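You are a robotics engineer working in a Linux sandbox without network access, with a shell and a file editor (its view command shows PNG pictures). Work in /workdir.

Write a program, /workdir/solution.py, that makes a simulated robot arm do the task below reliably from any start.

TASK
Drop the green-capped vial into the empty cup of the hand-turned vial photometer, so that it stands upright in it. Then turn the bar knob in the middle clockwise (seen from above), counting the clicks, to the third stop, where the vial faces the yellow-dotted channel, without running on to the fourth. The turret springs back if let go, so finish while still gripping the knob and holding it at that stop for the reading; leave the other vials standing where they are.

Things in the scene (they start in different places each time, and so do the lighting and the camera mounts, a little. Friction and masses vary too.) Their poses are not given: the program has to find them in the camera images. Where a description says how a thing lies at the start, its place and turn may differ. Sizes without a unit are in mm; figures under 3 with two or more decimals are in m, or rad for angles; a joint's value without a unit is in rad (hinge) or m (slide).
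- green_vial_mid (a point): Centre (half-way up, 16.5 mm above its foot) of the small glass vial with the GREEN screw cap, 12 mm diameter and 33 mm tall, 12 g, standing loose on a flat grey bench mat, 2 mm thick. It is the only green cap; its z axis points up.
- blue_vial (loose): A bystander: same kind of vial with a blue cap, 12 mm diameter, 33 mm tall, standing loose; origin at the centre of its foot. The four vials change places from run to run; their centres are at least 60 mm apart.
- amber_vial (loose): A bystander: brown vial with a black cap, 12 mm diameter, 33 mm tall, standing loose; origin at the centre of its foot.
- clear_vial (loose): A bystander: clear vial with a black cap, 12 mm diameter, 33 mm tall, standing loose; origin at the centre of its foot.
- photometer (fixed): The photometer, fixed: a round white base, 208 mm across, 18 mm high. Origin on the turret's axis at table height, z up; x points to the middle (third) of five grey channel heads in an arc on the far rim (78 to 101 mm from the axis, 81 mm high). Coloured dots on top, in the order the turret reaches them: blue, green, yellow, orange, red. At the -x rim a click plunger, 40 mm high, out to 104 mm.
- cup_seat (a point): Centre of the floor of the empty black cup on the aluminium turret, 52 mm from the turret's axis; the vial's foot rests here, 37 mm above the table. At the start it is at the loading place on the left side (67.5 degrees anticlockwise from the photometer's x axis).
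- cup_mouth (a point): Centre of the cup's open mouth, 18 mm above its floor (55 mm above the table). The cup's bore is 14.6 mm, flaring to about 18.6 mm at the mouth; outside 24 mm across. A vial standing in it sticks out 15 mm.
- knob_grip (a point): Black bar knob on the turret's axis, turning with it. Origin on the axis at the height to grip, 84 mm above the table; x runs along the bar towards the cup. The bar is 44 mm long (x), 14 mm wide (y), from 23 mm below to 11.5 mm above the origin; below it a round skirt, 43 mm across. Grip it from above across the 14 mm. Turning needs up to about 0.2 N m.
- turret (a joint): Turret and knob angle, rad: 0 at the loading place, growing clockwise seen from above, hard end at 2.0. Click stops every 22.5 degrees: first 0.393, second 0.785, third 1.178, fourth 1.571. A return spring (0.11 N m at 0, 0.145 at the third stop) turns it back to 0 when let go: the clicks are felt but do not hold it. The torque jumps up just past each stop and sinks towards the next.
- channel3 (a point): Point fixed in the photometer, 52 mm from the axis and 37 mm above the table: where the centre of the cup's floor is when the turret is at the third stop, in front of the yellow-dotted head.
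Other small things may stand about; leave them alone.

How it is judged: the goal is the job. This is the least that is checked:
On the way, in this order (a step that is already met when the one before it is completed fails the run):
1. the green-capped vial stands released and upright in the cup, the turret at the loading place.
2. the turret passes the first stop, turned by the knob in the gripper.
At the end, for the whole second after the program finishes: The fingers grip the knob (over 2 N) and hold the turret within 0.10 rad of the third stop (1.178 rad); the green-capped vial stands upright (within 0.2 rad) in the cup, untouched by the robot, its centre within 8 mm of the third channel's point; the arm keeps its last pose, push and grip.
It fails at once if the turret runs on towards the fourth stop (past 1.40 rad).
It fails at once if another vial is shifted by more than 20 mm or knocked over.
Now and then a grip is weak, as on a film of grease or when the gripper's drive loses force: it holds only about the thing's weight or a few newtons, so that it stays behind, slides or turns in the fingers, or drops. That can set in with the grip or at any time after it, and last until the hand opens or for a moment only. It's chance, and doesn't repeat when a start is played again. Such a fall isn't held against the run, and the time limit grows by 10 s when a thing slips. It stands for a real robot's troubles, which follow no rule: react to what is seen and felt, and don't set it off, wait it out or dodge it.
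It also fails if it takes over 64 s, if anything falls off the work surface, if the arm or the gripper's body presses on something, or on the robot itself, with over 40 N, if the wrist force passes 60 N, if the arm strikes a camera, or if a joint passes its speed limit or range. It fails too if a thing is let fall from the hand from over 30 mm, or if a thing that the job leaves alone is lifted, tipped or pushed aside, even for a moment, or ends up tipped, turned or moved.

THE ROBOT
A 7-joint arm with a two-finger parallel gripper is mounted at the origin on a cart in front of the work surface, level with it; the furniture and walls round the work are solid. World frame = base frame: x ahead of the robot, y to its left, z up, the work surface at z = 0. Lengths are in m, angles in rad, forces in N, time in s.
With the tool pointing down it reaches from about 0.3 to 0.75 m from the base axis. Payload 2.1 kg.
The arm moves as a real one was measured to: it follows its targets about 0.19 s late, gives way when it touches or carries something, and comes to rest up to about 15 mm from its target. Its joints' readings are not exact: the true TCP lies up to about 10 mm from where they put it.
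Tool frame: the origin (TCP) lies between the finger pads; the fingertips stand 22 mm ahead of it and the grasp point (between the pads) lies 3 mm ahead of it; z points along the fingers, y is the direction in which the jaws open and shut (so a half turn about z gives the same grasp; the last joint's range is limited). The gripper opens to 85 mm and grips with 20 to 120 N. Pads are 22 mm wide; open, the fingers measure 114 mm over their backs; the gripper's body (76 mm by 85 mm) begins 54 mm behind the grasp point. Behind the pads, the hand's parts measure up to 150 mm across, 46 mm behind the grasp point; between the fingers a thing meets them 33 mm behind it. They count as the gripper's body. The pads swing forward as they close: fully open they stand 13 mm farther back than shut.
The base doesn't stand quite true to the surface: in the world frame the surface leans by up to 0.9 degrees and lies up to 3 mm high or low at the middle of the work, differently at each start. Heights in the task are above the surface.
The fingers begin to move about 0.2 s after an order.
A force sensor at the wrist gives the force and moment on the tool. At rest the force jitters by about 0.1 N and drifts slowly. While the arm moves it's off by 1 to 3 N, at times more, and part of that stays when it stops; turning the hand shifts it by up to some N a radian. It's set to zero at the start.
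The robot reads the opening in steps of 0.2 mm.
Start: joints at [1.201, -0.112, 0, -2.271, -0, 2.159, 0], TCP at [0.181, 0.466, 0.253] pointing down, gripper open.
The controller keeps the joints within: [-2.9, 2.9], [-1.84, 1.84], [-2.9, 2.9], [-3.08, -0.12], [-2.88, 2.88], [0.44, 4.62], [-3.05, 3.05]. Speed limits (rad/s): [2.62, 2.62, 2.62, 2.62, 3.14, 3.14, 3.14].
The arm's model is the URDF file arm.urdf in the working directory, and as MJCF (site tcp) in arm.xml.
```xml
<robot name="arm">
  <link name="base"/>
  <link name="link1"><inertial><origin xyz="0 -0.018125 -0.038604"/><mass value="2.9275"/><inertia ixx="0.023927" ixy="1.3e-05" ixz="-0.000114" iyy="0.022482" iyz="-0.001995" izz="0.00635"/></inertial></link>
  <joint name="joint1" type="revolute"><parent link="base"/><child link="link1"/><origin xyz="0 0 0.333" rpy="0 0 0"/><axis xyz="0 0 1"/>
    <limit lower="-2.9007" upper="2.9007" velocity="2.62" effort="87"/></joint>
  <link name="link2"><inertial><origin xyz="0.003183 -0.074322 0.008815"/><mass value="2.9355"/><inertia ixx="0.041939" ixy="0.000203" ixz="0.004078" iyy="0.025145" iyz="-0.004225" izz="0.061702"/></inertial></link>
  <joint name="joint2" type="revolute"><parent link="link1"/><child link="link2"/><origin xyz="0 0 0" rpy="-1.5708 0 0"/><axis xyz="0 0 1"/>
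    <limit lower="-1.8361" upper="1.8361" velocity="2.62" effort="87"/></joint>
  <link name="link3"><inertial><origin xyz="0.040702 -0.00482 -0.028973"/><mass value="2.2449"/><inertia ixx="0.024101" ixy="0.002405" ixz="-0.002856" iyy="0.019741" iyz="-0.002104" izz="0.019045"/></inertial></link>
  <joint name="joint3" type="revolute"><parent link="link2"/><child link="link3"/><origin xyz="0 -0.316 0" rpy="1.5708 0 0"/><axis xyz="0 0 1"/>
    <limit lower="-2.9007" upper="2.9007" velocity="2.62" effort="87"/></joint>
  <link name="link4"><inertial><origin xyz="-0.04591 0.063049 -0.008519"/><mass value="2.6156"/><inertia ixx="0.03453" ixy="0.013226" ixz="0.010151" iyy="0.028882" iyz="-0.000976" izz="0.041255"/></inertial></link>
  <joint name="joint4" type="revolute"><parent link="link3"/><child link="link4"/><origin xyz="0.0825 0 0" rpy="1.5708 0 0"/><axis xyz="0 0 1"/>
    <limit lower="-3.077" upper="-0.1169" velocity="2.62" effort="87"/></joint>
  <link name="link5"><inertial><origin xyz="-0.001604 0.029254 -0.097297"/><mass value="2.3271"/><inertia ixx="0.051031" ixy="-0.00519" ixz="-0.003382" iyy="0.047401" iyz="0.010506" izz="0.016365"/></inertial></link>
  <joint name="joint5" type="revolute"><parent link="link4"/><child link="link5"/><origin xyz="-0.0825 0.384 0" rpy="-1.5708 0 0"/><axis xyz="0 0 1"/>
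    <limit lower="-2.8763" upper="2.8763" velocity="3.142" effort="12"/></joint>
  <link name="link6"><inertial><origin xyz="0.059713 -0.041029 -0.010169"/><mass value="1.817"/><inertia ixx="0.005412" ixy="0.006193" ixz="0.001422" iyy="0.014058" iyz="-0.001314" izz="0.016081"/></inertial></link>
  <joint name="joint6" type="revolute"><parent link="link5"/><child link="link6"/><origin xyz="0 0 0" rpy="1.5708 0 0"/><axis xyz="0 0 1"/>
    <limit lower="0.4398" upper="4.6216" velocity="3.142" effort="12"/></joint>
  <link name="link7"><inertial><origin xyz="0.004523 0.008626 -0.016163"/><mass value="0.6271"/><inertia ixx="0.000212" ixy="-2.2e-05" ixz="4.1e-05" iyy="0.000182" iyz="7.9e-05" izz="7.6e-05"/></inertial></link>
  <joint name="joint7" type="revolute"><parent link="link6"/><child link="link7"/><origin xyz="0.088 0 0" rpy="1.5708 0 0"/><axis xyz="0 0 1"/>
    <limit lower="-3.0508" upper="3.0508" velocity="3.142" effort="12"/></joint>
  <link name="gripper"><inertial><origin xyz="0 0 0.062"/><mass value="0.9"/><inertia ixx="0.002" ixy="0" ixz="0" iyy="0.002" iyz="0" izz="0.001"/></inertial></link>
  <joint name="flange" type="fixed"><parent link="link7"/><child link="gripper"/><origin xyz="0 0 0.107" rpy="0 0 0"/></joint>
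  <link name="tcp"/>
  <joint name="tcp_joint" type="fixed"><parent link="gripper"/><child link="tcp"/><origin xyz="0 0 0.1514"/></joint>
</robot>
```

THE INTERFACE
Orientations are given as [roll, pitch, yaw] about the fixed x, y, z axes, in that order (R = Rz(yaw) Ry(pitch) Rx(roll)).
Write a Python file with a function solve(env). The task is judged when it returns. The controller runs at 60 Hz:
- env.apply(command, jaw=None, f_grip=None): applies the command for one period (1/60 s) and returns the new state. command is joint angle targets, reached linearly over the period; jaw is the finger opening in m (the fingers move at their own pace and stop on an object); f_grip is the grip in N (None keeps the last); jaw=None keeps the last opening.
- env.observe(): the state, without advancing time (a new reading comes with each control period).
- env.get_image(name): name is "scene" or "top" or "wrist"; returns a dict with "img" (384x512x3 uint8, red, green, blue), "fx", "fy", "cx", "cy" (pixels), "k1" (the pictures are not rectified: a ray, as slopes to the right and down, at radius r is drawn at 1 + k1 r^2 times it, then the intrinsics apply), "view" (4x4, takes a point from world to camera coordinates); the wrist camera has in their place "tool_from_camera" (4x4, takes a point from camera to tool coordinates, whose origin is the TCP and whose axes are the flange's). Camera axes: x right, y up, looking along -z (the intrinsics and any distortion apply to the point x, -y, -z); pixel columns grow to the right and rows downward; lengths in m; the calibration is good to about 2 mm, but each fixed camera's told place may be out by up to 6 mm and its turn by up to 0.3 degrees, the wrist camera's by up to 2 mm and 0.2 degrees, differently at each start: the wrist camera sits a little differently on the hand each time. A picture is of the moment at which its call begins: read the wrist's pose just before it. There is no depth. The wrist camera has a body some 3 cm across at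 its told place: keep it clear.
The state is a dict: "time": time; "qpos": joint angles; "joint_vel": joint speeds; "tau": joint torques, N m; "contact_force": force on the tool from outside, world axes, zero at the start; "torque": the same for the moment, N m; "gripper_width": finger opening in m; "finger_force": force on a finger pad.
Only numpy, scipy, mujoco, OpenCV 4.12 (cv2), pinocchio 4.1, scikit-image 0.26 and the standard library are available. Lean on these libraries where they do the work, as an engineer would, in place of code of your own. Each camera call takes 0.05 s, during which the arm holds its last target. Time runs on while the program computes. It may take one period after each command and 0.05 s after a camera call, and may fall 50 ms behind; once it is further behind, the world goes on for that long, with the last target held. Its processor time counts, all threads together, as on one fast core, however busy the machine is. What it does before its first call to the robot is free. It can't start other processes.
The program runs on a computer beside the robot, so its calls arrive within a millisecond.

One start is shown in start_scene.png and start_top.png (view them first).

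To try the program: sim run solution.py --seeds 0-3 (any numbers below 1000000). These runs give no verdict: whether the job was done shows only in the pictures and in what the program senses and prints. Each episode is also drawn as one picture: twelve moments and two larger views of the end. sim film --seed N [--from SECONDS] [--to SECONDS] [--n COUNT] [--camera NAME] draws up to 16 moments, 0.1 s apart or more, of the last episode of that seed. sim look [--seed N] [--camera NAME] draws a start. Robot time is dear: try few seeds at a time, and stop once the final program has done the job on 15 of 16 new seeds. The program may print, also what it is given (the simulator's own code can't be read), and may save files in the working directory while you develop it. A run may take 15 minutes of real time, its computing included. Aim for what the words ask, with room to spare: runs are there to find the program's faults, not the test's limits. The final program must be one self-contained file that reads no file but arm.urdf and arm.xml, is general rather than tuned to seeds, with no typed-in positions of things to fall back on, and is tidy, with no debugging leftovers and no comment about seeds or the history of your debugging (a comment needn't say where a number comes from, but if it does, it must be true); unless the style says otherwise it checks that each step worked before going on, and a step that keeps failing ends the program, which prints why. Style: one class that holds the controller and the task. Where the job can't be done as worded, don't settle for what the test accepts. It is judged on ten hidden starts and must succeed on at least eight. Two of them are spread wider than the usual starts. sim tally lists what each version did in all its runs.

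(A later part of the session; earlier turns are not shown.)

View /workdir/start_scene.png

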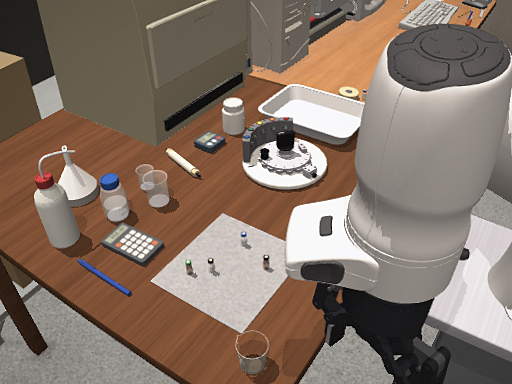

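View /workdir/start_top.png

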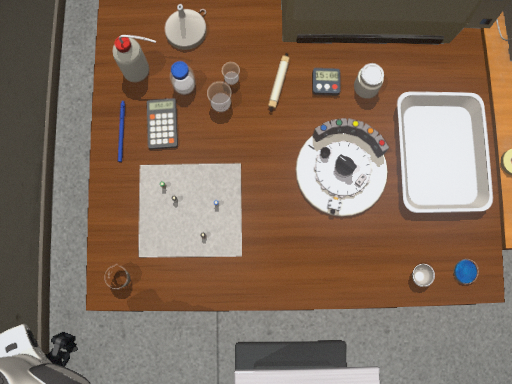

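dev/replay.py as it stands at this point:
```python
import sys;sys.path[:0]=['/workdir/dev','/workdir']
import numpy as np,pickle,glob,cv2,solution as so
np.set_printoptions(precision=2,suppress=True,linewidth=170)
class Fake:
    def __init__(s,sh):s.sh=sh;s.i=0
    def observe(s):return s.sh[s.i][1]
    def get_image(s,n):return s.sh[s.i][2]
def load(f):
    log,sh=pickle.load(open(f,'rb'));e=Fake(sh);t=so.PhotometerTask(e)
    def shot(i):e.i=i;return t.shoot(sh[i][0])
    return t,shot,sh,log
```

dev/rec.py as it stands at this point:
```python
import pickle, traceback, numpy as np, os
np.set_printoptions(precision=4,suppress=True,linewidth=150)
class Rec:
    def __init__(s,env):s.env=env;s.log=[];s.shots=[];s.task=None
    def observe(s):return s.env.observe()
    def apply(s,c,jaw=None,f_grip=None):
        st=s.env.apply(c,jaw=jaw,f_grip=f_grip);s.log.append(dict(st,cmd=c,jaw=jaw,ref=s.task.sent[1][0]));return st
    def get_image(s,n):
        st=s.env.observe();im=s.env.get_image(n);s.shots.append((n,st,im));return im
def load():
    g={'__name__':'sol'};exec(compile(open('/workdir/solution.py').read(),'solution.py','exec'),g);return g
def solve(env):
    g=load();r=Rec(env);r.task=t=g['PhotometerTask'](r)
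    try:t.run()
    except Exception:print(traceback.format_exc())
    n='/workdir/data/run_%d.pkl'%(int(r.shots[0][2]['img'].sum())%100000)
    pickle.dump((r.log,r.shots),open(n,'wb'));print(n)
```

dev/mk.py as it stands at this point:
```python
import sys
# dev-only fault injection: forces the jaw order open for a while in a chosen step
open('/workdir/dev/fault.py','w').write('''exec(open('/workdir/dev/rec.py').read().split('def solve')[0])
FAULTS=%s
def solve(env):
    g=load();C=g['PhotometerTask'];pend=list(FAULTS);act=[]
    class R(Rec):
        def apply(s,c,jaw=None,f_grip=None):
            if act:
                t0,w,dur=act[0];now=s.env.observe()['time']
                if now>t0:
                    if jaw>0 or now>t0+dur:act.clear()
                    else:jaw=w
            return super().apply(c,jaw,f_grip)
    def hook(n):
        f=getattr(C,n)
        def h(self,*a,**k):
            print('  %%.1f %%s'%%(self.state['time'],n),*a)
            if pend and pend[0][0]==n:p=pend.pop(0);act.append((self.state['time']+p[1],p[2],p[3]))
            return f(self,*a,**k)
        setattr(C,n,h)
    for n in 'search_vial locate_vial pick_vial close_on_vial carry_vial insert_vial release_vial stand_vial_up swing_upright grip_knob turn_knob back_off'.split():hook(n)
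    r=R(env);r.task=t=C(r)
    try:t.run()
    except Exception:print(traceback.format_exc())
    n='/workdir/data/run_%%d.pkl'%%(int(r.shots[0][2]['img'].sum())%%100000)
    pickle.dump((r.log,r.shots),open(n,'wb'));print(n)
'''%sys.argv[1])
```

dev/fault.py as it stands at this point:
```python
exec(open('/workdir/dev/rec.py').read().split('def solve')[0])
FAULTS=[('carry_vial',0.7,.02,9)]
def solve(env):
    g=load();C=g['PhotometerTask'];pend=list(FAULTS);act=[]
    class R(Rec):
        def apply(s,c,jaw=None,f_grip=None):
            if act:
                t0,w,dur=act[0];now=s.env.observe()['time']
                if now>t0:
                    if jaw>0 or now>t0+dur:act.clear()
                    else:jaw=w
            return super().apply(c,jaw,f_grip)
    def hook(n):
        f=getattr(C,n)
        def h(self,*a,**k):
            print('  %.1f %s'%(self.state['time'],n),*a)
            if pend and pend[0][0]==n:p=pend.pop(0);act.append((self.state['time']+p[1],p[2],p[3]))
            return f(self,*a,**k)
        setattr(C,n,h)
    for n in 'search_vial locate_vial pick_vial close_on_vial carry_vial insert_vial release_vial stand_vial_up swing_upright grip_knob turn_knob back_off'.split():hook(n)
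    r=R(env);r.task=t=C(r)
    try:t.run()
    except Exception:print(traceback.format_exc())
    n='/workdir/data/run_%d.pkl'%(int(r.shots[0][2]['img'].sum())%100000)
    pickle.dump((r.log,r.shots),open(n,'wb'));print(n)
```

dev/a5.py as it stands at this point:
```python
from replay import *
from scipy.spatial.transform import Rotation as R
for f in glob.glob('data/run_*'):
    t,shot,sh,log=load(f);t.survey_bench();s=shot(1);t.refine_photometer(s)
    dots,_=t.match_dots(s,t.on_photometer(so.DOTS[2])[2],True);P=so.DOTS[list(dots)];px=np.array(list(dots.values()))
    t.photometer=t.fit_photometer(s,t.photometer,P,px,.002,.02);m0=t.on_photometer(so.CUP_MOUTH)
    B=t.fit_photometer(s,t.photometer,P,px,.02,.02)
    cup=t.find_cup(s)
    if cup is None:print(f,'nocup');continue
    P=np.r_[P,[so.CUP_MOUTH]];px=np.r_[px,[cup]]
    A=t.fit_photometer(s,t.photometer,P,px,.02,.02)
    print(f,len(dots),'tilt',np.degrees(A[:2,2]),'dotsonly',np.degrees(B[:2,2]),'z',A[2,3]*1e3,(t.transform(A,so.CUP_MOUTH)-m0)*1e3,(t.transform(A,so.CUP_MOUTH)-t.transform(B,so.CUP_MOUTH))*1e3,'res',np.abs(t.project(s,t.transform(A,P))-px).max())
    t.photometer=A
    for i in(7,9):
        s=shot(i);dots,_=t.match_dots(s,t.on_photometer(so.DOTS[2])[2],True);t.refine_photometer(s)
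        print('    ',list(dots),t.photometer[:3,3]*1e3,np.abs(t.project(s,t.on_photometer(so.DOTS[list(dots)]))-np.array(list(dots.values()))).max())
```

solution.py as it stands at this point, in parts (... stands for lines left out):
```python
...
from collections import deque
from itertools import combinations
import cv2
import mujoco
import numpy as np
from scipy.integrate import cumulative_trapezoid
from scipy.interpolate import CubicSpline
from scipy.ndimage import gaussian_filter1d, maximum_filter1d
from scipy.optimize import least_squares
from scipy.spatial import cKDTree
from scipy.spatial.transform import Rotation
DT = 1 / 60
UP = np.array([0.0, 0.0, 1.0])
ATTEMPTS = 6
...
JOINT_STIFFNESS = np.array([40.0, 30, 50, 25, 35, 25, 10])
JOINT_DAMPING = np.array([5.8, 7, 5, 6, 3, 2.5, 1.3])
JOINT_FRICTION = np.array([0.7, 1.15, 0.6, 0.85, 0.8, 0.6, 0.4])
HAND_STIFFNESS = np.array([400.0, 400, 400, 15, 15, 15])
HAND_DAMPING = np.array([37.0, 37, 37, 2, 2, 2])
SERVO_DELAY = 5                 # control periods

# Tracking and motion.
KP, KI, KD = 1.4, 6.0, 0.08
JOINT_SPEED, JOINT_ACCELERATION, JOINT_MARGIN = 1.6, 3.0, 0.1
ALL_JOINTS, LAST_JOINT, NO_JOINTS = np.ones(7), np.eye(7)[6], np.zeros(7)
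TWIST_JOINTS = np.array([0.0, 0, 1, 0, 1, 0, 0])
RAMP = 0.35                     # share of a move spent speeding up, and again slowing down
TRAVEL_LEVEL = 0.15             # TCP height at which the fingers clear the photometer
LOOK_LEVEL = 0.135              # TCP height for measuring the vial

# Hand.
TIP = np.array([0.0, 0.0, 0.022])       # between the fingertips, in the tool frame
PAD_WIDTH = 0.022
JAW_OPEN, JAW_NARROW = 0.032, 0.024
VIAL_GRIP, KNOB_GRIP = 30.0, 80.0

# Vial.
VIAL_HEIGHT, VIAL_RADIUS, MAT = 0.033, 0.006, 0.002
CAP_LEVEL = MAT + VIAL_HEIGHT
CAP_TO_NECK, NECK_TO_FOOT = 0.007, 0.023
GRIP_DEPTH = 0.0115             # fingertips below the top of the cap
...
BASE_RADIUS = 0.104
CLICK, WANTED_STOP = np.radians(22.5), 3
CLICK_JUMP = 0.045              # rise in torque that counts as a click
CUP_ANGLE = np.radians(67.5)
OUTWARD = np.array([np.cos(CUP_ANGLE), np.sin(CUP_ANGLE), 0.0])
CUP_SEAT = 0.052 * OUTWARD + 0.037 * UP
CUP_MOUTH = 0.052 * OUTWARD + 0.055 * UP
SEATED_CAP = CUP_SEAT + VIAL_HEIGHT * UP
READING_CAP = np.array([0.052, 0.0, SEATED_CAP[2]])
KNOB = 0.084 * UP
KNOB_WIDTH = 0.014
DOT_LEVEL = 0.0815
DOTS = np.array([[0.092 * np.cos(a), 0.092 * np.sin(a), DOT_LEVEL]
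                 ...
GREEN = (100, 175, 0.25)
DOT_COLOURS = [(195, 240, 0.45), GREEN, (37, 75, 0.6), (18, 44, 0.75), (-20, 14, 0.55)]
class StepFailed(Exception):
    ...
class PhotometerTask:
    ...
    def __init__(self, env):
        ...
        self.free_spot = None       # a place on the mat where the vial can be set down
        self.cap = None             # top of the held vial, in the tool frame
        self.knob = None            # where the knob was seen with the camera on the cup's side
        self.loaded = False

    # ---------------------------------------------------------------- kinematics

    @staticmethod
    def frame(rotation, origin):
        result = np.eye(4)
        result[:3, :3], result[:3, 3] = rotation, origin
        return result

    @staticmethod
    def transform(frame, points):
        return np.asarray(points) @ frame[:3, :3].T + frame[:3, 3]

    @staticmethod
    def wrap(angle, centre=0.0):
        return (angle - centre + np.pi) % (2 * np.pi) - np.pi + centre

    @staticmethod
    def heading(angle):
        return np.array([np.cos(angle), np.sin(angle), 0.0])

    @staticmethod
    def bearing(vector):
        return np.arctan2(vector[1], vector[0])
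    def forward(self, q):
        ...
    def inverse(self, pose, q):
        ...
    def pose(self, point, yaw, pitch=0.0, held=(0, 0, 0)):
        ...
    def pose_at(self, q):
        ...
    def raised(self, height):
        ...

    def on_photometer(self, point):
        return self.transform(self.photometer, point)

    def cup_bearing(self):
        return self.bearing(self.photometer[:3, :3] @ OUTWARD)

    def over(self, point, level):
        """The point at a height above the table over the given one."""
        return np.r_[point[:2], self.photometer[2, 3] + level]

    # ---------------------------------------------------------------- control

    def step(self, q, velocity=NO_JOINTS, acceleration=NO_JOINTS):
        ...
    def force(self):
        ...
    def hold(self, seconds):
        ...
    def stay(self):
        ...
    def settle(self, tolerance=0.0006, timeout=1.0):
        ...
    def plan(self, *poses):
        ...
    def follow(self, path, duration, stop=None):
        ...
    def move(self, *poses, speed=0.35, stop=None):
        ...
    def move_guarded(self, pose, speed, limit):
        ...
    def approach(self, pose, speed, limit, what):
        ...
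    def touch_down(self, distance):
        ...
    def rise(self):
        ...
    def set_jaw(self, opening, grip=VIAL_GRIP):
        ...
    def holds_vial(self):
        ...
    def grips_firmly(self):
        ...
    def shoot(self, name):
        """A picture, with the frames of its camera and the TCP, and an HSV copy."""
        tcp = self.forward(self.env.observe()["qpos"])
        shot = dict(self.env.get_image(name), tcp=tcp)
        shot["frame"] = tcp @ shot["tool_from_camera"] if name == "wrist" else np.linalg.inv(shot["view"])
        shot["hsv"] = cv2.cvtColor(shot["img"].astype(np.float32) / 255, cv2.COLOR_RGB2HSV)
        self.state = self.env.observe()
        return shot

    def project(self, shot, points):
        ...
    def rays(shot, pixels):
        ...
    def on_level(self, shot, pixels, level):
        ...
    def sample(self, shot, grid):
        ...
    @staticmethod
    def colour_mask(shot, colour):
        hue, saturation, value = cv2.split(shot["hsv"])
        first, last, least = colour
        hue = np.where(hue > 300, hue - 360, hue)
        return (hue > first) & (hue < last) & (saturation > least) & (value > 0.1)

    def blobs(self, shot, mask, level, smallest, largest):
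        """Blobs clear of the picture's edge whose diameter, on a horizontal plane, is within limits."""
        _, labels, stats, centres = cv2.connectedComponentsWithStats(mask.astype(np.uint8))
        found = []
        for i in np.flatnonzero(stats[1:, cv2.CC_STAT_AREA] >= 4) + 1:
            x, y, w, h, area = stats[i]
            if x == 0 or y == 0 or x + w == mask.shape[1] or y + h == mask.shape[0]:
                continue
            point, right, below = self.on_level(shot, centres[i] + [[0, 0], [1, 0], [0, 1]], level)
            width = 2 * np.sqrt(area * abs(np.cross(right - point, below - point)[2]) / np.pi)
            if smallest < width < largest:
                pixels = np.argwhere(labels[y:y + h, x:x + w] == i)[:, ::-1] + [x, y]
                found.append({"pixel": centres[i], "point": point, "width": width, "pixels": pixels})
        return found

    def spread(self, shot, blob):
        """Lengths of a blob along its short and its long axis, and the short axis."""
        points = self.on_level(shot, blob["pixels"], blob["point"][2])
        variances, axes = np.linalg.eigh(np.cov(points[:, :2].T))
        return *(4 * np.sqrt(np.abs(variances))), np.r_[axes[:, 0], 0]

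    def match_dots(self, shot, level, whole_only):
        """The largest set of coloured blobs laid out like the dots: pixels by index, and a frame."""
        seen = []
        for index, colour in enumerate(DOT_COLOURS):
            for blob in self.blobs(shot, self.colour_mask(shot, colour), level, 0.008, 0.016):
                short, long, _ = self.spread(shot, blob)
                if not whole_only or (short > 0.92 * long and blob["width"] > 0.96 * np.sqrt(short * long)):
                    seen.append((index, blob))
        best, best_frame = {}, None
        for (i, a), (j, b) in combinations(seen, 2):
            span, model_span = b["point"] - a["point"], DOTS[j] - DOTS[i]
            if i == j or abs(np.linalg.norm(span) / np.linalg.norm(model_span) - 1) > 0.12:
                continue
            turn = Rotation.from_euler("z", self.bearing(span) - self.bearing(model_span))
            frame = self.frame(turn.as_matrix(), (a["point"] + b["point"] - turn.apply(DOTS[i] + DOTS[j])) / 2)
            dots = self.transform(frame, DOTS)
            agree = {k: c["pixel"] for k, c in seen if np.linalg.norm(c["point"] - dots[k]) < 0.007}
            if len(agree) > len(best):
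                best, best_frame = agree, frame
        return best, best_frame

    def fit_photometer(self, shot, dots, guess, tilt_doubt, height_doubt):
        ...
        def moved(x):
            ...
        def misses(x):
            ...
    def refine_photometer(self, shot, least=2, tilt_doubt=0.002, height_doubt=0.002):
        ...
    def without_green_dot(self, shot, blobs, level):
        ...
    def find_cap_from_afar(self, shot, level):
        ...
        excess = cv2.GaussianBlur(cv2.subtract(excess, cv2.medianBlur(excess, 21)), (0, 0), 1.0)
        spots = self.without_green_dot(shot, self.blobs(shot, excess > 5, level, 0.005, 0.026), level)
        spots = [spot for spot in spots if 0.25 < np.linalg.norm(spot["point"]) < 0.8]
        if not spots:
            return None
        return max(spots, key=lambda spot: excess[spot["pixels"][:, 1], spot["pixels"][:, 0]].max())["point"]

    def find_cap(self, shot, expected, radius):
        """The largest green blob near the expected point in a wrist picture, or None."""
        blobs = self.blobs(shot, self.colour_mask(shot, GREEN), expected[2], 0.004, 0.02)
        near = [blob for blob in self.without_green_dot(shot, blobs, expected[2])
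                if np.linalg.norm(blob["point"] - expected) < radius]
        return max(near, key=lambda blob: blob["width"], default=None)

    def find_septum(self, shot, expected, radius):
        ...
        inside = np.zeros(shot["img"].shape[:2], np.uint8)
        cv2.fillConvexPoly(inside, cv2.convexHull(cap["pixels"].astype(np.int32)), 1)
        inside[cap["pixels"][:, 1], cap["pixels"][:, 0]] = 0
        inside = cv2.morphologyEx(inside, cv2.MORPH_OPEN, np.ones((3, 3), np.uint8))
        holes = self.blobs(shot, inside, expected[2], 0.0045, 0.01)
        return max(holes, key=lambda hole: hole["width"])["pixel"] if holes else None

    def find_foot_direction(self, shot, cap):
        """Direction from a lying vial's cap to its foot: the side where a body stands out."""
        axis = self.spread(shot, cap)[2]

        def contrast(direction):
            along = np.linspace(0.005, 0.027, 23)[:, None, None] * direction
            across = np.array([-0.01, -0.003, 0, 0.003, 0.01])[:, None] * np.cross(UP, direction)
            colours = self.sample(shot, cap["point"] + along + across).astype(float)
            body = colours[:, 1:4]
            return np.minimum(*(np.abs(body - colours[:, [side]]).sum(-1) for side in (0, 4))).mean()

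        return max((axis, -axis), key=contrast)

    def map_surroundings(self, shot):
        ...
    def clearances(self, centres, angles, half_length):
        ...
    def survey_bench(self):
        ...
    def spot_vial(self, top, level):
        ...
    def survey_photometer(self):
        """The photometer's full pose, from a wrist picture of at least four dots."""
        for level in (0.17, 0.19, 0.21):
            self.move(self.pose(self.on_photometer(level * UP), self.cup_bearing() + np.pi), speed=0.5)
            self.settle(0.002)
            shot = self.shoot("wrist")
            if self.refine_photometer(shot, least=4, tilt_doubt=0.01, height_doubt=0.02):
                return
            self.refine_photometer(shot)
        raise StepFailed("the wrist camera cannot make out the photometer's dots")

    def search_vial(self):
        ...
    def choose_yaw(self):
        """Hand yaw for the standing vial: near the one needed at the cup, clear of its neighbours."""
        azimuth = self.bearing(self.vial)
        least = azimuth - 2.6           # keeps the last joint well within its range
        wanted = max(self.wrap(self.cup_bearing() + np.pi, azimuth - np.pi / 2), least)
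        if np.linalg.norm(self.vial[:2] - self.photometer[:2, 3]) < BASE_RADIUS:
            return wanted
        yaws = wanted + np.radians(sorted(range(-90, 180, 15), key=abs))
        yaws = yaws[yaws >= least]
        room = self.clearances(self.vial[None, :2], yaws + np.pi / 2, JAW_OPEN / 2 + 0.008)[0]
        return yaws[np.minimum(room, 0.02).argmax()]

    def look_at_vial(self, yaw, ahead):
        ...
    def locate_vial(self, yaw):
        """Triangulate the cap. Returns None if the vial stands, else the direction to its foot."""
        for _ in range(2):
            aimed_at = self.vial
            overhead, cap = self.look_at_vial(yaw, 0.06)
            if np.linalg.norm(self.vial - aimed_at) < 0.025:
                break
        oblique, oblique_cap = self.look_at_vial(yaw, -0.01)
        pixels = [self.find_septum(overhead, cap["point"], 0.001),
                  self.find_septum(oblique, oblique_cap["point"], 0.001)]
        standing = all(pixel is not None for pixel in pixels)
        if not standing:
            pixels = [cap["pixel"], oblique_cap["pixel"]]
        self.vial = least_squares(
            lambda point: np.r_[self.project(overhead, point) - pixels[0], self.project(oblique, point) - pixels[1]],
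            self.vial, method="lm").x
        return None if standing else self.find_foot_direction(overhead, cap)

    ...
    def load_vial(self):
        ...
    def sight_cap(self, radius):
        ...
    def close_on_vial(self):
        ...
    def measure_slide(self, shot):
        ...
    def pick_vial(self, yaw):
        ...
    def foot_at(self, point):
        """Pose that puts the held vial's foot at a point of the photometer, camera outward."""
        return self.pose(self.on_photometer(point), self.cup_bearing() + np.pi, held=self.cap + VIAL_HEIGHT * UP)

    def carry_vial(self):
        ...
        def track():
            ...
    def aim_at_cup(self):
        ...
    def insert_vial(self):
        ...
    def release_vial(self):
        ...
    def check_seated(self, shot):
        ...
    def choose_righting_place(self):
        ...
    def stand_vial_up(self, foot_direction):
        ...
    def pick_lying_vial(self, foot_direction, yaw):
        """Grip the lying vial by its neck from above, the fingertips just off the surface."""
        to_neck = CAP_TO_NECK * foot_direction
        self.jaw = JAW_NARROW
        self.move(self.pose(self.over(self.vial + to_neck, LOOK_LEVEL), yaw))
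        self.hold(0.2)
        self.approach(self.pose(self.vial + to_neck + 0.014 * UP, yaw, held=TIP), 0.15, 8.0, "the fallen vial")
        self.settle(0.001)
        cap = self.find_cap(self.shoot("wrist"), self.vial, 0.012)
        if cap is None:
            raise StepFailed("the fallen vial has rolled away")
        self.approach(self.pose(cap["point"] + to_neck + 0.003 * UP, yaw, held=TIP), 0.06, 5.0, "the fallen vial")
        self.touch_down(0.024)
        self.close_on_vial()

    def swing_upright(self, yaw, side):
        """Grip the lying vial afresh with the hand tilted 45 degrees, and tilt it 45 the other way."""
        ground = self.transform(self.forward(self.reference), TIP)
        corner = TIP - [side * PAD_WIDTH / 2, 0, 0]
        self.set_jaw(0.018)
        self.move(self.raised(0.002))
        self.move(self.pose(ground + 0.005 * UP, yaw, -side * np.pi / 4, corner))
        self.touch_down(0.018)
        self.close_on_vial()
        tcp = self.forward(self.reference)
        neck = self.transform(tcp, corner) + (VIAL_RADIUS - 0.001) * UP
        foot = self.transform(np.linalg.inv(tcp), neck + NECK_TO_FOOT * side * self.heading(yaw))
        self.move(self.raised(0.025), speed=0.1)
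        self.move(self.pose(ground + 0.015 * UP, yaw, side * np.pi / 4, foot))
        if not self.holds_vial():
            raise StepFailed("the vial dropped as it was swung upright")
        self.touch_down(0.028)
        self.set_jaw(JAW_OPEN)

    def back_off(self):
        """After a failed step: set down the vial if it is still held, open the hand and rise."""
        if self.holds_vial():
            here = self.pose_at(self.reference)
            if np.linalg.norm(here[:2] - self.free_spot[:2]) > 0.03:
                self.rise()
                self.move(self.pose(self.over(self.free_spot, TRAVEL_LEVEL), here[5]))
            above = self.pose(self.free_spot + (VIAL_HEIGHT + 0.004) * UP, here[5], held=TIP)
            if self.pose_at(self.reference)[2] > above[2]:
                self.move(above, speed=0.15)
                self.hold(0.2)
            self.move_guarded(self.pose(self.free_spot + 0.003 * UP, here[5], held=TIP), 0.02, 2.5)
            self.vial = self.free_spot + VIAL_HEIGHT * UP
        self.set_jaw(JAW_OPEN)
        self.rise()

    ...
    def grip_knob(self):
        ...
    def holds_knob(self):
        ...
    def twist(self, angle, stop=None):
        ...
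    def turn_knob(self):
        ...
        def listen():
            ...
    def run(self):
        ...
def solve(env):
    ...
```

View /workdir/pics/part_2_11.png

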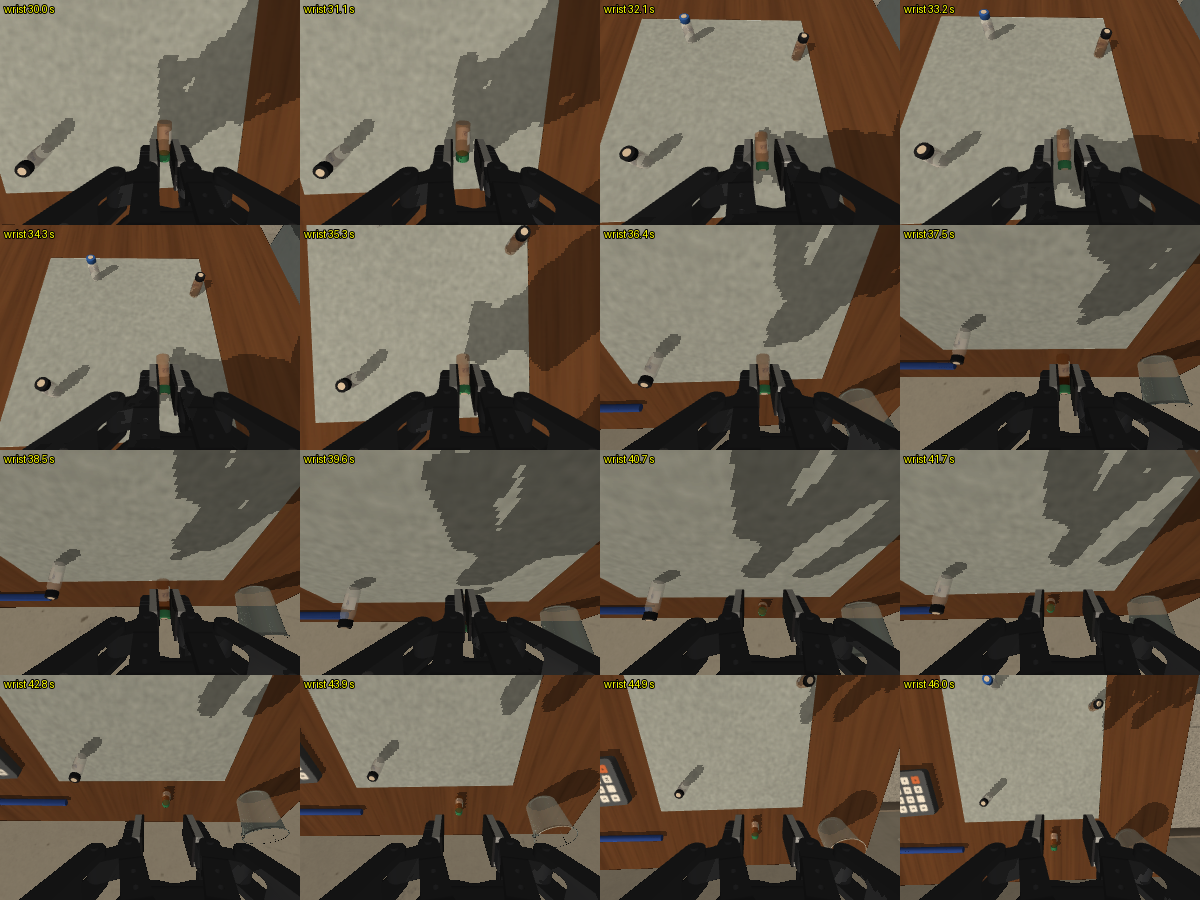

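```bash
cd /workdir; python3 - <<'E'
s=open('solution.py').read()
def rep(a,b):
    global s
    assert s.count(a)==1,a
    s=s.replace(a,b)
rep("        self.touch_down(0.028)\n","        self.hold(0.2)\n        self.move_guarded(self.raised(-0.0155), 0.02, 2.0)\n")
rep("VIAL_GRIP, KNOB_GRIP = 30.0","VIAL_GRIP, KNOB_GRIP = 22.0")
rep('''        shot["hsv"] = cv2.cvtColor(shot["img"].astype(np.float32) / 255, cv2.COLOR_RGB2HSV)
''','''        smooth = cv2.GaussianBlur(shot["img"].astype(np.float32) / 255, (0, 0), 0.6)
        shot["hsv"] = cv2.cvtColor(smooth, cv2.COLOR_RGB2HSV)
''')
a=s.index("    @staticmethod\n    def colour_mask");b=s.index("    def blobs(")
s=s[:a]+'''    @staticmethod
    def colour_masks(shot, colour):
        """Masks of a colour, from strict to lenient: glare washes colours out."""
        hue, saturation, value = cv2.split(shot["hsv"])
        first, last, least = colour
        hue = np.where(hue > 300, hue - 360, hue)
        right_hue = (hue > first) & (hue < last) & (value > 0.08)
        return (right_hue & (saturation > share * least) for share in (1.0, 0.7, 0.45))

'''+s[b:]
rep('''        seen = []
        for index, colour in enumerate(DOT_COLOURS):
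            for blob in self.blobs(shot, self.colour_mask(shot, colour), level, 0.008, 0.016):
                short, long, _ = self.spread(shot, blob)
                if not whole_only or (short > 0.92 * long and blob["width"] > 0.96 * np.sqrt(short * long)):
                    seen.append((index, blob))
''','''        seen = [(index, blob) for index, colour in enumerate(DOT_COLOURS)
                for blob in self.find_discs(shot, colour, level, whole_only)]
''')
rep('''    def match_dots(''','''    def find_discs(self, shot, colour, level, whole_only):
        """Dot-sized blobs of a colour; with whole_only, just those that are round and solid."""
        discs = []
        for mask in self.colour_masks(shot, colour):
            for blob in self.blobs(shot, mask, level, 0.0095 if whole_only else 0.008, 0.017):
                if any(np.linalg.norm(blob["point"] - disc["point"]) < 0.006 for disc in discs):
                    continue
                short, long, _ = self.spread(shot, blob)
                if not whole_only or (short > 0.91 * long and blob["width"] > 0.985 * np.sqrt(short * long)):
                    discs.append(blob)
        return discs

    def match_dots(''')
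a=s.index("    def find_cap(self");b=s.index("    def find_foot_direction")
s=s[:a]+'''    def cap_outlines(self, shot, expected, radius):
        """The largest green blob near the expected point in a wrist picture, mask by mask."""
        for mask in self.colour_masks(shot, GREEN):
            blobs = self.without_green_dot(shot, self.blobs(shot, mask, expected[2], 0.0055, 0.02), expected[2])
            near = [blob for blob in blobs if np.linalg.norm(blob["point"] - expected) < radius]
            if near:
                yield max(near, key=lambda blob: blob["width"])

    def find_cap(self, shot, expected, radius):
        return next(self.cap_outlines(shot, expected, radius), None)

    def find_septum(self, shot, expected, radius):
        """Pixel of the pale centre of an upright green cap near the expected point, or None."""
        for cap in self.cap_outlines(shot, expected, radius):
            inside = np.zeros(shot["img"].shape[:2], np.uint8)
            cv2.fillConvexPoly(inside, cv2.convexHull(cap["pixels"].astype(np.int32)), 1)
            inside[cap["pixels"][:, 1], cap["pixels"][:, 0]] = 0
            inside = cv2.morphologyEx(inside, cv2.MORPH_OPEN, np.ones((3, 3), np.uint8))
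            for hole in self.blobs(shot, inside, expected[2], 0.0045, 0.01):
                short, long, _ = self.spread(shot, hole)
                if short > 0.75 * long:
                    return hole["pixel"]
        return None

'''+s[b:]
rep('cap["point"], 0.001),\n','cap["point"], 0.006),\n')
rep('oblique_cap["point"], 0.001)','oblique_cap["point"], 0.006)')
open('solution.py','w').write(s)
E
cat > dev/stress.py <<'E'
from replay import *
import time,collections
rng=np.random.default_rng(0)
def veil(i):
    f=i.astype(np.float32);return np.clip(f*.85+.16*cv2.GaussianBlur(f,(0,0),40)+10,0,255).astype(np.uint8)
MODS={'none':lambda i:i,'veil':veil,'dark':lambda i:np.clip(i*.6+rng.normal(0,2.5,i.shape),0,255).astype(np.uint8),'bright':lambda i:np.clip(i*1.35,0,255).astype(np.uint8),
 'warm':lambda i:np.clip(i*[1.08,1,.88],0,255).astype(np.uint8),'cold':lambda i:np.clip(i*[.9,1,1.1],0,255).astype(np.uint8),'green':lambda i:np.clip(i*[.95,1.04,.95],0,255).astype(np.uint8)}
def one(f):
    out=[]
    log,sh=pickle.load(open(f,'rb'));base={}
    for m,fn in MODS.items():
        S=[(n,s,dict(i,img=fn(i['img']))) for n,s,i in sh];e=Fake(S);t=so.PhotometerTask(e)
        def shot(i):e.i=i;return t.shoot(S[i][0])
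        def rec(k,v):
            if m=='none':base[k]=v
            out.append((m,k,f,np.inf if v is None or base.get(k) is None else np.linalg.norm(v-base[k])*1e3))
        try:t.survey_bench();rec('topv',t.vial);rec('topp',t.photometer[:3,3])
        except so.StepFailed as x:rec('topv',None);continue
        rec('survey',t.on_photometer(so.CUP_MOUTH) if t.refine_photometer(shot(1),4,.01,.02) else None)
        for i in range(2,len(S)):
            if S[i][0]!='wrist':continue
            s=shot(i);p=s['tcp'][:3,3];w=S[i][1]['gripper_width'];near=np.linalg.norm(p[:2]-t.photometer[:2,3])
            def sep(x,r):
                px=t.find_septum(s,x,r);return None if px is None else t.on_level(s,px,x[2])[0]
            if i in(2,3,4):rec('stand%d'%i,sep(t.vial,.03))
            elif .008<w<.0098 and s['tcp'][2,2]<-.99 and len(S)<18:rec('held%d'%i,sep(t.transform(s['tcp'],[0,0,.0105]),.012))
            if near<.06 and p[2]>.1 and len(S)<18 and not (near<.01 and w<.02):
                rec('dots%d'%i,t.on_photometer(so.CUP_MOUTH) if t.refine_photometer(s) else None)
                if w>.02:rec('seat%d'%i,sep(t.on_photometer(so.SEATED_CAP),.012))
    return out
if __name__=='__main__':
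    from multiprocessing import Pool
    R=sum(Pool(4).map(one,[f for f in glob.glob('data/run_*')]),[])
    D=collections.defaultdict(list)
    for m,k,f,v in R:
        if '75172' in f and k.startswith('stand'):continue
        D[m,k.rstrip('0123456789')].append((v,k,f[9:-4]))
    for k,v in D.items():
        ok=[x[0] for x in v if np.isfinite(x[0])];print(k,len(v),'max %.2f'%max(ok),[x[1:] for x in v if not np.isfinite(x[0])])
E
OMP_NUM_THREADS=1 python3 dev/stress.py
```

```text
('none', 'topv') 14 max 0.00 []
('none', 'topp') 14 max 0.00 []
('none', 'survey') 14 max 0.00 []
('none', 'stand') 39 max 0.00 []
('none', 'held') 40 max 0.00 []
('none', 'dots') 38 max 0.00 []
('none', 'seat') 20 max 0.00 [('seat2', '75172'), ('seat3', '75172')]
('veil', 'topv') 14 max 0.61 []
('veil', 'topp') 14 max 0.55 []
('veil', 'survey') 14 max 0.59 []
('veil', 'stand') 39 max 0.21 []
('veil', 'held') 40 max 0.17 []
('veil', 'dots') 38 max 1.17 []
('veil', 'seat') 20 max 1.19 [('seat2', '75172'), ('seat3', '75172')]
('dark', 'topv') 14 max 1.17 []
('dark', 'topp') 14 max 0.51 []
('dark', 'survey') 14 max 0.38 []
('dark', 'stand') 39 max 0.27 []
('dark', 'held') 40 max 0.10 []
('dark', 'dots') 38 max 0.30 []
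('dark', 'seat') 20 max 0.37 [('seat2', '75172'), ('seat3', '75172')]
('bright', 'topv') 14 max 0.62 []
('bright', 'topp') 14 max 0.29 []
('bright', 'survey') 14 max 0.13 []
('bright', 'stand') 39 max 0.16 []
('bright', 'held') 40 max 0.06 []
('bright', 'dots') 38 max 0.24 []
('bright', 'seat') 20 max 0.21 [('seat2', '75172'), ('seat3', '75172')]
('warm', 'topv') 14 max 1.19 []
('warm', 'topp') 14 max 0.55 []
('warm', 'survey') 14 max 0.54 []
('warm', 'stand') 39 max 0.21 []
('warm', 'held') 40 max 0.21 []
('warm', 'dots') 38 max 0.56 []
('warm', 'seat') 20 max 0.49 [('seat2', '75172'), ('seat3', '75172')]
('cold', 'topv') 14 max 1.05 []
('cold', 'topp') 14 max 0.40 []
('cold', 'survey') 14 max 0.52 []
('cold', 'stand') 39 max 0.19 []
('cold', 'held') 40 max 0.18 []
('cold', 'dots') 38 max 0.57 []
('cold', 'seat') 20 max 0.73 [('seat2', '75172'), ('seat3', '75172')]
('green', 'topv') 14 max 0.86 []
('green', 'topp') 14 max 0.30 []
('green', 'survey') 14 max 0.22 []
('green', 'stand') 39 max 0.23 []
('green', 'held') 40 max 0.22 []
('green', 'dots') 38 max 0.24 []
('green', 'seat') 20 max 0.23 [('seat2', '75172'), ('seat3', '75172')]
```

```bash
cd /workdir; python3 - <<'E'
s=open('solution.py').read()
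def rep(a,b):
    global s
    assert s.count(a)==1,a
    s=s.replace(a,b)
rep('''    def over(self''','''    def loading_yaw(self, point):
        """Hand yaw with the camera on the cup's outer side, as far as the last joint allows at a point."""
        azimuth = self.bearing(point)
        return max(self.wrap(self.cup_bearing() + np.pi, azimuth - np.pi / 2), azimuth - WRIST_RANGE)

    def over(self''')
rep("RAMP = 0.35 ","WRIST_RANGE = 2.7               # how far the last joint is asked to turn\nRAMP = 0.35 ")
rep('''        azimuth = self.bearing(self.vial)
        least = azimuth - 2.6           # keeps the last joint well within its range
        wanted = max(self.wrap(self.cup_bearing() + np.pi, azimuth - np.pi / 2), least)
''','''        wanted = self.loading_yaw(self.vial)
''')
rep("yaws[yaws >= least]","yaws[yaws >= self.bearing(self.vial) - WRIST_RANGE]")
rep('''            self.move(self.pose(self.on_photometer(level * UP), self.cup_bearing() + np.pi), speed=0.5)
''','''            above = self.on_photometer(level * UP)
            self.move(self.pose(above, self.loading_yaw(above)), speed=0.5)
''')
rep('''        return self.pose(self.on_photometer(point), self.cup_bearing() + np.pi, held=self.cap + VIAL_HEIGHT * UP)
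''','''        foot = self.on_photometer(point)
        return self.pose(foot, self.loading_yaw(foot), held=self.cap + VIAL_HEIGHT * UP)
''')
open('solution.py','w').write(s)
E
sed -n '440,800p' solution.py; awk 'length>120' solution.py
```

```bash
cd /workdir; sim run dev/rec.py --seeds 14; python3 dev/mk.py "[('carry_vial',0.5,.02,9)]"; sim run dev/fault.py --seeds 17
```

```text
        return max(spots, key=lambda spot: excess[spot["pixels"][:, 1], spot["pixels"][:, 0]].max())["point"]

    def cap_outlines(self, shot, expected, radius):
        """The largest green blob near the expected point in a wrist picture, mask by mask."""
        for mask in self.colour_masks(shot, GREEN):
            blobs = self.without_green_dot(shot, self.blobs(shot, mask, expected[2], 0.0055, 0.02), expected[2])
            near = [blob for blob in blobs if np.linalg.norm(blob["point"] - expected) < radius]
            if near:
                yield max(near, key=lambda blob: blob["width"])

    def find_cap(self, shot, expected, radius):
        return next(self.cap_outlines(shot, expected, radius), None)

    def find_septum(self, shot, expected, radius):
        """Pixel of the pale centre of an upright green cap near the expected point, or None."""
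        for cap in self.cap_outlines(shot, expected, radius):
            inside = np.zeros(shot["img"].shape[:2], np.uint8)
            cv2.fillConvexPoly(inside, cv2.convexHull(cap["pixels"].astype(np.int32)), 1)
            inside[cap["pixels"][:, 1], cap["pixels"][:, 0]] = 0
            inside = cv2.morphologyEx(inside, cv2.MORPH_OPEN, np.ones((3, 3), np.uint8))
            for hole in self.blobs(shot, inside, expected[2], 0.0045, 0.01):
                short, long, _ = self.spread(shot, hole)
                if short > 0.75 * long:
                    return hole["pixel"]
        return None

    def find_foot_direction(self, shot, cap):
        """Direction from a lying vial's cap to its foot: the side where a body stands out."""
        axis = self.spread(shot, cap)[2]

        def contrast(direction):
            along = np.linspace(0.005, 0.027, 23)[:, None, None] * direction
            across = np.array([-0.01, -0.003, 0, 0.003, 0.01])[:, None] * np.cross(UP, direction)
            colours = self.sample(shot, cap["point"] + along + across).astype(float)
            body = colours[:, 1:4]
            return np.minimum(*(np.abs(body - colours[:, [side]]).sum(-1) for side in (0, 4))).mean()

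        return max((axis, -axis), key=contrast)

    def map_surroundings(self, shot):
        """Mark the mat, and whatever stands out from the bench, round the green vial."""
        offsets = np.arange(-0.3, 0.3, 0.002)
        grid = np.stack(np.meshgrid(offsets, offsets, [0.0], indexing="ij"), -1)[:, :, 0] + self.vial
        picture = self.sample(shot, grid)
        dark = cv2.morphologyEx(picture, cv2.MORPH_BLACKHAT, np.ones((13, 13), np.uint8))
        bright = cv2.morphologyEx(picture, cv2.MORPH_TOPHAT, np.ones((7, 7), np.uint8))
        distinct = (np.maximum(dark, bright).max(-1) > 40).astype(np.uint8)
        distinct = cv2.morphologyEx(distinct, cv2.MORPH_OPEN, np.ones((2, 2), np.uint8)) > 0
        from_vial = np.linalg.norm(grid - self.vial, axis=-1)
        on_base = np.linalg.norm(grid[..., :2] - self.photometer[:2, 3], axis=-1) < BASE_RADIUS + 0.01
        self.obstacles = grid[(distinct & (from_vial > 0.028)) | on_base][:, :2]
        grey = (cv2.cvtColor(cv2.medianBlur(picture, 21), cv2.COLOR_RGB2HSV)[..., 1] < 90) & ~on_base
        inner = cv2.erode(grey.astype(np.uint8), np.ones((35, 35), np.uint8), borderValue=0)
        _, labels = cv2.connectedComponents(inner)
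        nearest = labels.flat[np.where(inner, from_vial, np.inf).argmin()]
        self.mat = grid[::6, ::6][(inner & (labels == nearest))[::6, ::6] > 0][:, :2]

    def clearances(self, centres, angles, half_length):
        """Distance to the nearest obstacle of line segments at each centre and angle."""
        directions = np.c_[np.cos(angles), np.sin(angles)]
        offsets = np.linspace(-half_length, half_length, 21)[:, None] * directions[:, None]
        return cKDTree(self.obstacles).query(centres[:, None, None] + offsets, distance_upper_bound=0.08)[0].min(-1)

    # ---------------------------------------------------------------- surveying

    def survey_bench(self):
        """Rough places of the photometer, the green vial and its neighbours."""
        top = self.shoot("top")
        dots, guess = self.match_dots(top, DOT_LEVEL, whole_only=False)
        if len(dots) < 3 or not self.fit_photometer(top, dots, guess, 1e-4, 1e-4):
            raise StepFailed("the photometer's dots are not in the top picture")
        self.spot_vial(top, CAP_LEVEL)
        self.free_spot = self.vial - VIAL_HEIGHT * UP
        self.map_surroundings(top)

    def spot_vial(self, top, level):
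        self.vial = self.find_cap_from_afar(top, level)
        if self.vial is None:
            self.vial = self.find_cap_from_afar(self.shoot("scene"), level)
        if self.vial is None:
            raise StepFailed("no green cap is in the fixed cameras' pictures")

    def survey_photometer(self):
        """The photometer's full pose, from a wrist picture of at least four dots."""
        for level in (0.17, 0.19, 0.21):
            above = self.on_photometer(level * UP)
            self.move(self.pose(above, self.loading_yaw(above)), speed=0.5)
            self.settle(0.002)
            shot = self.shoot("wrist")
            if self.refine_photometer(shot, least=4, tilt_doubt=0.01, height_doubt=0.02):
                return
            self.refine_photometer(shot)
        raise StepFailed("the wrist camera cannot make out the photometer's dots")

    def search_vial(self):
        """Clear the fixed cameras' view and look for the lost vial."""
        self.move(self.pose(self.parking, self.bearing(self.parking) - self.reference[6]), speed=0.5)
        self.spot_vial(self.shoot("top"), MAT + VIAL_RADIUS)

    def choose_yaw(self):
        """Hand yaw for the standing vial: near the one needed at the cup, clear of its neighbours."""
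        wanted = self.loading_yaw(self.vial)
        if np.linalg.norm(self.vial[:2] - self.photometer[:2, 3]) < BASE_RADIUS:
            return wanted
        yaws = wanted + np.radians(sorted(range(-90, 180, 15), key=abs))
        yaws = yaws[yaws >= self.bearing(self.vial) - WRIST_RANGE]
        room = self.clearances(self.vial[None, :2], yaws + np.pi / 2, JAW_OPEN / 2 + 0.008)[0]
        return yaws[np.minimum(room, 0.02).argmax()]

    def look_at_vial(self, yaw, ahead):
        """Wrist picture from beyond the vial's last place, and the green blob in it."""
        self.move(self.pose(self.over(self.vial + ahead * self.heading(yaw), LOOK_LEVEL), yaw))
        self.settle(0.002)
        shot = self.shoot("wrist")
        cap = self.find_cap(shot, self.vial, 0.08)
        self.vial = None if cap is None else cap["point"]
        if cap is None:
            raise StepFailed("the green vial is not where it was last seen")
        return shot, cap

    def locate_vial(self, yaw):
        """Triangulate the cap. Returns None if the vial stands, else the direction to its foot."""
        for _ in range(2):
            aimed_at = self.vial
            overhead, cap = self.look_at_vial(yaw, 0.06)
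            if np.linalg.norm(self.vial - aimed_at) < 0.025:
                break
        oblique, oblique_cap = self.look_at_vial(yaw, -0.01)
        pixels = [self.find_septum(overhead, cap["point"], 0.006),
                  self.find_septum(oblique, oblique_cap["point"], 0.006)]
        standing = all(pixel is not None for pixel in pixels)
        if not standing:
            pixels = [cap["pixel"], oblique_cap["pixel"]]
        self.vial = least_squares(
            lambda point: np.r_[self.project(overhead, point) - pixels[0], self.project(oblique, point) - pixels[1]],
            self.vial, method="lm").x
        return None if standing else self.find_foot_direction(overhead, cap)

    # ---------------------------------------------------------------- loading the vial

    def load_vial(self):
        """From wherever the vial is, get it standing in the cup."""
        if self.vial is None:
            self.search_vial()
        yaw = self.choose_yaw()
        foot_direction = self.locate_vial(yaw)
        if foot_direction is not None:
            self.stand_vial_up(foot_direction)
            yaw = self.choose_yaw()
            if self.locate_vial(yaw) is not None:
                raise StepFailed("the vial did not stay standing")
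        if np.linalg.norm(self.vial - self.on_photometer(SEATED_CAP)) > 0.006:
            self.pick_vial(yaw)
            self.carry_vial()
            self.insert_vial()
            self.release_vial()
        self.knob, self.loaded = self.on_photometer(KNOB), True

    def sight_cap(self, radius):
        """Correct the standing cap's place from where the hand is now; returns the picture."""
        shot = self.shoot("wrist")
        pixel = self.find_septum(shot, self.vial, radius)
        if pixel is None:
            raise StepFailed("the cap does not stand upright between the fingers")
        self.vial = self.on_level(shot, pixel, self.vial[2])[0]
        return shot

    def close_on_vial(self):
        self.set_jaw(0.0)
        if not (self.holds_vial() and self.grips_firmly()):
            self.set_jaw(JAW_NARROW)
            raise StepFailed("the fingers got no firm grip on the vial")

    def measure_slide(self, shot):
        """How far the held vial has slid out along the fingers since it was last seen."""
        pixel = self.find_septum(shot, self.transform(shot["tcp"], self.cap), 0.012)
        if pixel is None or not self.holds_vial():
            raise StepFailed("the vial is no longer upright in the hand")
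        eye, ray = shot["tool_from_camera"][:3, 3], self.rays(shot, pixel)[0] @ shot["tcp"][:3, :3]
        before, self.cap = self.cap, eye + ray * (self.cap[0] - eye[0]) / ray[0]
        return self.cap[2] - before[2]

    def pick_vial(self, yaw):
        """Grip the standing vial by its cap and lift it, watching that it comes along."""
        self.approach(self.pose(self.vial + 0.012 * UP, yaw, held=TIP), 0.15, 8.0, "the vial")
        self.settle(0.001)
        self.sight_cap(0.012)
        self.approach(self.pose(self.vial - GRIP_DEPTH * UP, yaw, held=TIP), 0.06, 5.0, "the vial")
        self.settle(0.001)
        self.close_on_vial()
        self.cap = self.transform(np.linalg.inv(self.sight_cap(0.012)["tcp"]), self.vial)
        if abs(self.vial[2] - self.over(self.vial, CAP_LEVEL)[2]) < 0.012:
            self.free_spot = self.vial - VIAL_HEIGHT * UP
        for height in (0.008, 0.04):
            self.move(self.raised(height), speed=0.1)
            self.hold(0.1)
            if abs(self.measure_slide(self.shoot("wrist"))) > 0.001 or not self.grips_firmly():
                raise StepFailed("the vial slipped as it was lifted")

    def foot_at(self, point):
        """Pose that puts the held vial's foot at a point of the photometer, camera outward."""
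        foot = self.on_photometer(point)
        return self.pose(foot, self.loading_yaw(foot), held=self.cap + VIAL_HEIGHT * UP)

    def carry_vial(self):
        """Carry the vial low, round the channel heads where possible, to just above the cup."""
        start = self.pose_at(self.reference)
        gate = self.foot_at(0.14 * self.heading(CUP_ANGLE + 0.3) + 0.072 * UP)
        hover = self.foot_at(CUP_MOUTH + 0.014 * UP)
        way = np.linspace(start[:2], gate[:2], 20)
        if np.linalg.norm(way - self.photometer[:2, 3], axis=1).min() < BASE_RADIUS + 0.015:
            gate = self.foot_at(CUP_MOUTH + 0.055 * UP)

        def track():
            if self.holds_vial():
                self.vial = self.over(self.forward(self.state["qpos"])[:3, 3], MAT + VIAL_RADIUS)

        self.move(self.raised(gate[2] - start[2]), gate, hover, speed=0.25, stop=track)
        if not self.holds_vial():
            raise StepFailed("the vial dropped on the way to the cup")

    def aim_at_cup(self):
        """Measure the cup and the held vial in one picture."""
        self.settle(0.001)
        shot = self.shoot("wrist")
        self.measure_slide(shot)
        if not self.refine_photometer(shot):
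            raise StepFailed("the photometer's dots are not seen from above the cup")

    def insert_vial(self):
        """Lower the vial to the cup's floor; if it catches, shift the way the cup pushes it."""
        self.vial = self.on_photometer(SEATED_CAP)
        shift = np.zeros(3)
        for _ in range(3):
            self.aim_at_cup()
            self.move(self.foot_at(CUP_MOUTH + shift + 0.004 * UP), speed=0.05)
            self.aim_at_cup()
            rest = self.force()
            self.move_guarded(self.foot_at(CUP_SEAT + shift + 0.0005 * UP), 0.025, 4.0)
            push = (self.force() - rest) * [1, 1, 0]
            self.hold(0.1)
            shot = self.shoot("wrist")
            self.measure_slide(shot)
            if self.transform(shot["tcp"], self.cap)[2] - self.on_photometer(SEATED_CAP)[2] < 0.005:
                return
            shift += 0.0015 * push @ self.photometer[:3, :3] / max(np.linalg.norm(push), 1.0)
            self.move(self.foot_at(CUP_MOUTH + 0.008 * UP), speed=0.05)
        raise StepFailed("the vial does not go down into the cup")

    def release_vial(self):
        self.set_jaw(JAW_NARROW)
        self.move(self.raised(0.03), speed=0.15)
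        self.jaw = JAW_OPEN
        self.hold(0.1)
        self.check_seated(self.shoot("wrist"))

    def check_seated(self, shot):
        self.refine_photometer(shot)
        self.vial = self.on_photometer(SEATED_CAP)
        pixel = self.find_septum(shot, self.vial, 0.012)
        if pixel is None or np.linalg.norm(self.on_level(shot, pixel, self.vial[2])[0] - self.vial) > 0.004:
            self.loaded = False
            raise StepFailed("the vial is not standing in the cup")

    # ---------------------------------------------------------------- recovering the vial

    def choose_righting_place(self):
        """Place on the mat and hand yaw with room to tilt the hand both ways."""
        places = self.mat[np.abs(np.linalg.norm(self.mat, axis=1) - 0.52) < 0.06]
        if len(places) == 0:
            raise StepFailed("no free place is known for standing the vial up")
        yaws = self.bearing(places.mean(0)) + np.radians(np.arange(-90, 90, 10))
        room = self.clearances(places, yaws, 0.24)
        for index in np.argsort(-room, axis=None)[:20]:
            place, yaw = np.r_[places[index // len(yaws)], self.free_spot[2]], yaws[index % len(yaws)]
            try:
                self.plan(*(self.pose(place + 0.02 * UP, yaw, pitch) for pitch in (0, np.pi / 4, -np.pi / 4)))
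            except StepFailed:
                continue
            return place, yaw
        raise StepFailed("no place within reach has room for standing the vial up")

    def stand_vial_up(self, foot_direction):
        """Move the fallen vial to a free place and swing it upright there."""
        place, yaw = self.choose_righting_place()
        wrist_turn = self.wrap(self.bearing(self.vial) - self.bearing(foot_direction))
        side = 1 if -0.8 < wrist_turn < np.pi - 0.8 else -1     # the foot will lie along side * tool x
        self.pick_lying_vial(foot_direction, self.bearing(side * foot_direction))
        self.vial = self.free_spot = place
        self.rise()
        self.move(self.pose(self.over(place, TRAVEL_LEVEL), yaw))
        self.move(self.pose(place + 0.012 * UP, yaw, held=TIP))
        if not self.holds_vial():
            self.vial = None
            raise StepFailed("the fallen vial dropped again")
        self.touch_down(0.024)
        self.swing_upright(yaw, side)
        self.vial = self.over(place, CAP_LEVEL)
        self.rise()

    def pick_lying_vial(self, foot_direction, yaw):
        """Grip the lying vial by its neck from above, the fingertips just off the surface."""
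        to_neck = CAP_TO_NECK * foot_direction
        self.jaw = JAW_NARROW
        self.move(self.pose(self.over(self.vial + to_neck, LOOK_LEVEL), yaw))
        self.hold(0.2)
        self.approach(self.pose(self.vial + to_neck + 0.014 * UP, yaw, held=TIP), 0.15, 8.0, "the fallen vial")
        self.settle(0.001)
        cap = self.find_cap(self.shoot("wrist"), self.vial, 0.012)
        if cap is None:
            raise StepFailed("the fallen vial has rolled away")
        self.approach(self.pose(cap["point"] + to_neck + 0.003 * UP, yaw, held=TIP), 0.06, 5.0, "the fallen vial")
        self.touch_down(0.024)
        self.close_on_vial()

    def swing_upright(self, yaw, side):
        """Grip the lying vial afresh with the hand tilted 45 degrees, and tilt it 45 the other way."""
        ground = self.transform(self.forward(self.reference), TIP)
        corner = TIP - [side * PAD_WIDTH / 2, 0, 0]
        self.set_jaw(0.018)
        self.move(self.raised(0.002))
        self.move(self.pose(ground + 0.005 * UP, yaw, -side * np.pi / 4, corner))
        self.touch_down(0.018)
        self.close_on_vial()
        tcp = self.forward(self.reference)
        neck = self.transform(tcp, corner) + (VIAL_RADIUS - 0.001) * UP
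        foot = self.transform(np.linalg.inv(tcp), neck + NECK_TO_FOOT * side * self.heading(yaw))
        self.move(self.raised(0.025), speed=0.1)
        self.move(self.pose(ground + 0.015 * UP, yaw, side * np.pi / 4, foot))
        if not self.holds_vial():
            raise StepFailed("the vial dropped as it was swung upright")
        self.hold(0.2)
        self.move_guarded(self.raised(-0.0155), 0.02, 2.0)
        self.set_jaw(JAW_OPEN)

    def back_off(self):
        """After a failed step: set down the vial if it is still held, open the hand and rise."""
        if self.holds_vial():
            here = self.pose_at(self.reference)
            if np.linalg.norm(here[:2] - self.free_spot[:2]) > 0.03:
                self.rise()
                self.move(self.pose(self.over(self.free_spot, TRAVEL_LEVEL), here[5]))
            above = self.pose(self.free_spot + (VIAL_HEIGHT + 0.004) * UP, here[5], held=TIP)
            if self.pose_at(self.reference)[2] > above[2]:
                self.move(above, speed=0.15)
                self.hold(0.2)
            self.move_guarded(self.pose(self.free_spot + 0.003 * UP, here[5], held=TIP), 0.02, 2.5)
            self.vial = self.free_spot + VIAL_HEIGHT * UP
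        self.set_jaw(JAW_OPEN)
        self.rise()

    # ---------------------------------------------------------------- turning the knob

    def grip_knob(self):
        """Take the bar from above, the tool's x along it towards the cup."""
        self.rise()
        bearing = self.cup_bearing()
        self.move(self.pose(self.on_photometer(TRAVEL_LEVEL * UP), bearing))
        self.settle(0.002)
        self.check_seated(self.shoot("wrist"))
        # Seen half a turn apart, the camera's mounting error cancels in the mean.
```

```text
seed 14: ran (24.88 s, 0.05 s of it while the program computed)
  peaks (forces smoothed over 0.04 s; joint_speed as a share of its limit): {'wrist_N': 5.41, 'joint_speed': 0.51}
  printed:
    Holding stop 3; clicks at [0.398 0.799 1.183] rad; the green cap is seen at the channel.
    /workdir/data/run_75172.pkl
seed 14 drawn, picture: /workdir/pics/film_28_14.png
1 run
seed 17: stopped at 64.00 s: out of time (64.0 s, 0.12 s of it while the program computed)
  peaks (forces smoothed over 0.04 s; joint_speed as a share of its limit): {'wrist_N': 11.32, 'joint_speed': 0.55}
  printed:
      2.7 locate_vial -2.1672134740853597
      5.4 pick_vial -2.1672134740853597
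      7.0 close_on_vial
      8.8 carry_vial
    At 12.0 s: the vial dropped on the way to the cup.
      12.0 back_off
      13.0 locate_vial -2.188972738055541
      16.5 stand_vial_up [-0.7557  0.655   0.    ]
      20.8 close_on_vial
      25.9 swing_upright 0.8168287043850209 -1
      29.1 close_on_vial
      41.2 locate_vial -2.062141970591828
      45.1 pick_vial -2.062141970591828
      46.7 close_on_vial
      48.5 carry_vial
      52.3 insert_vial
      55.5 release_vial
      56.6 grip_knob
      61.9 turn_knob
seed 17 drawn, picture: /workdir/pics/film_29_17.png
1 run
```

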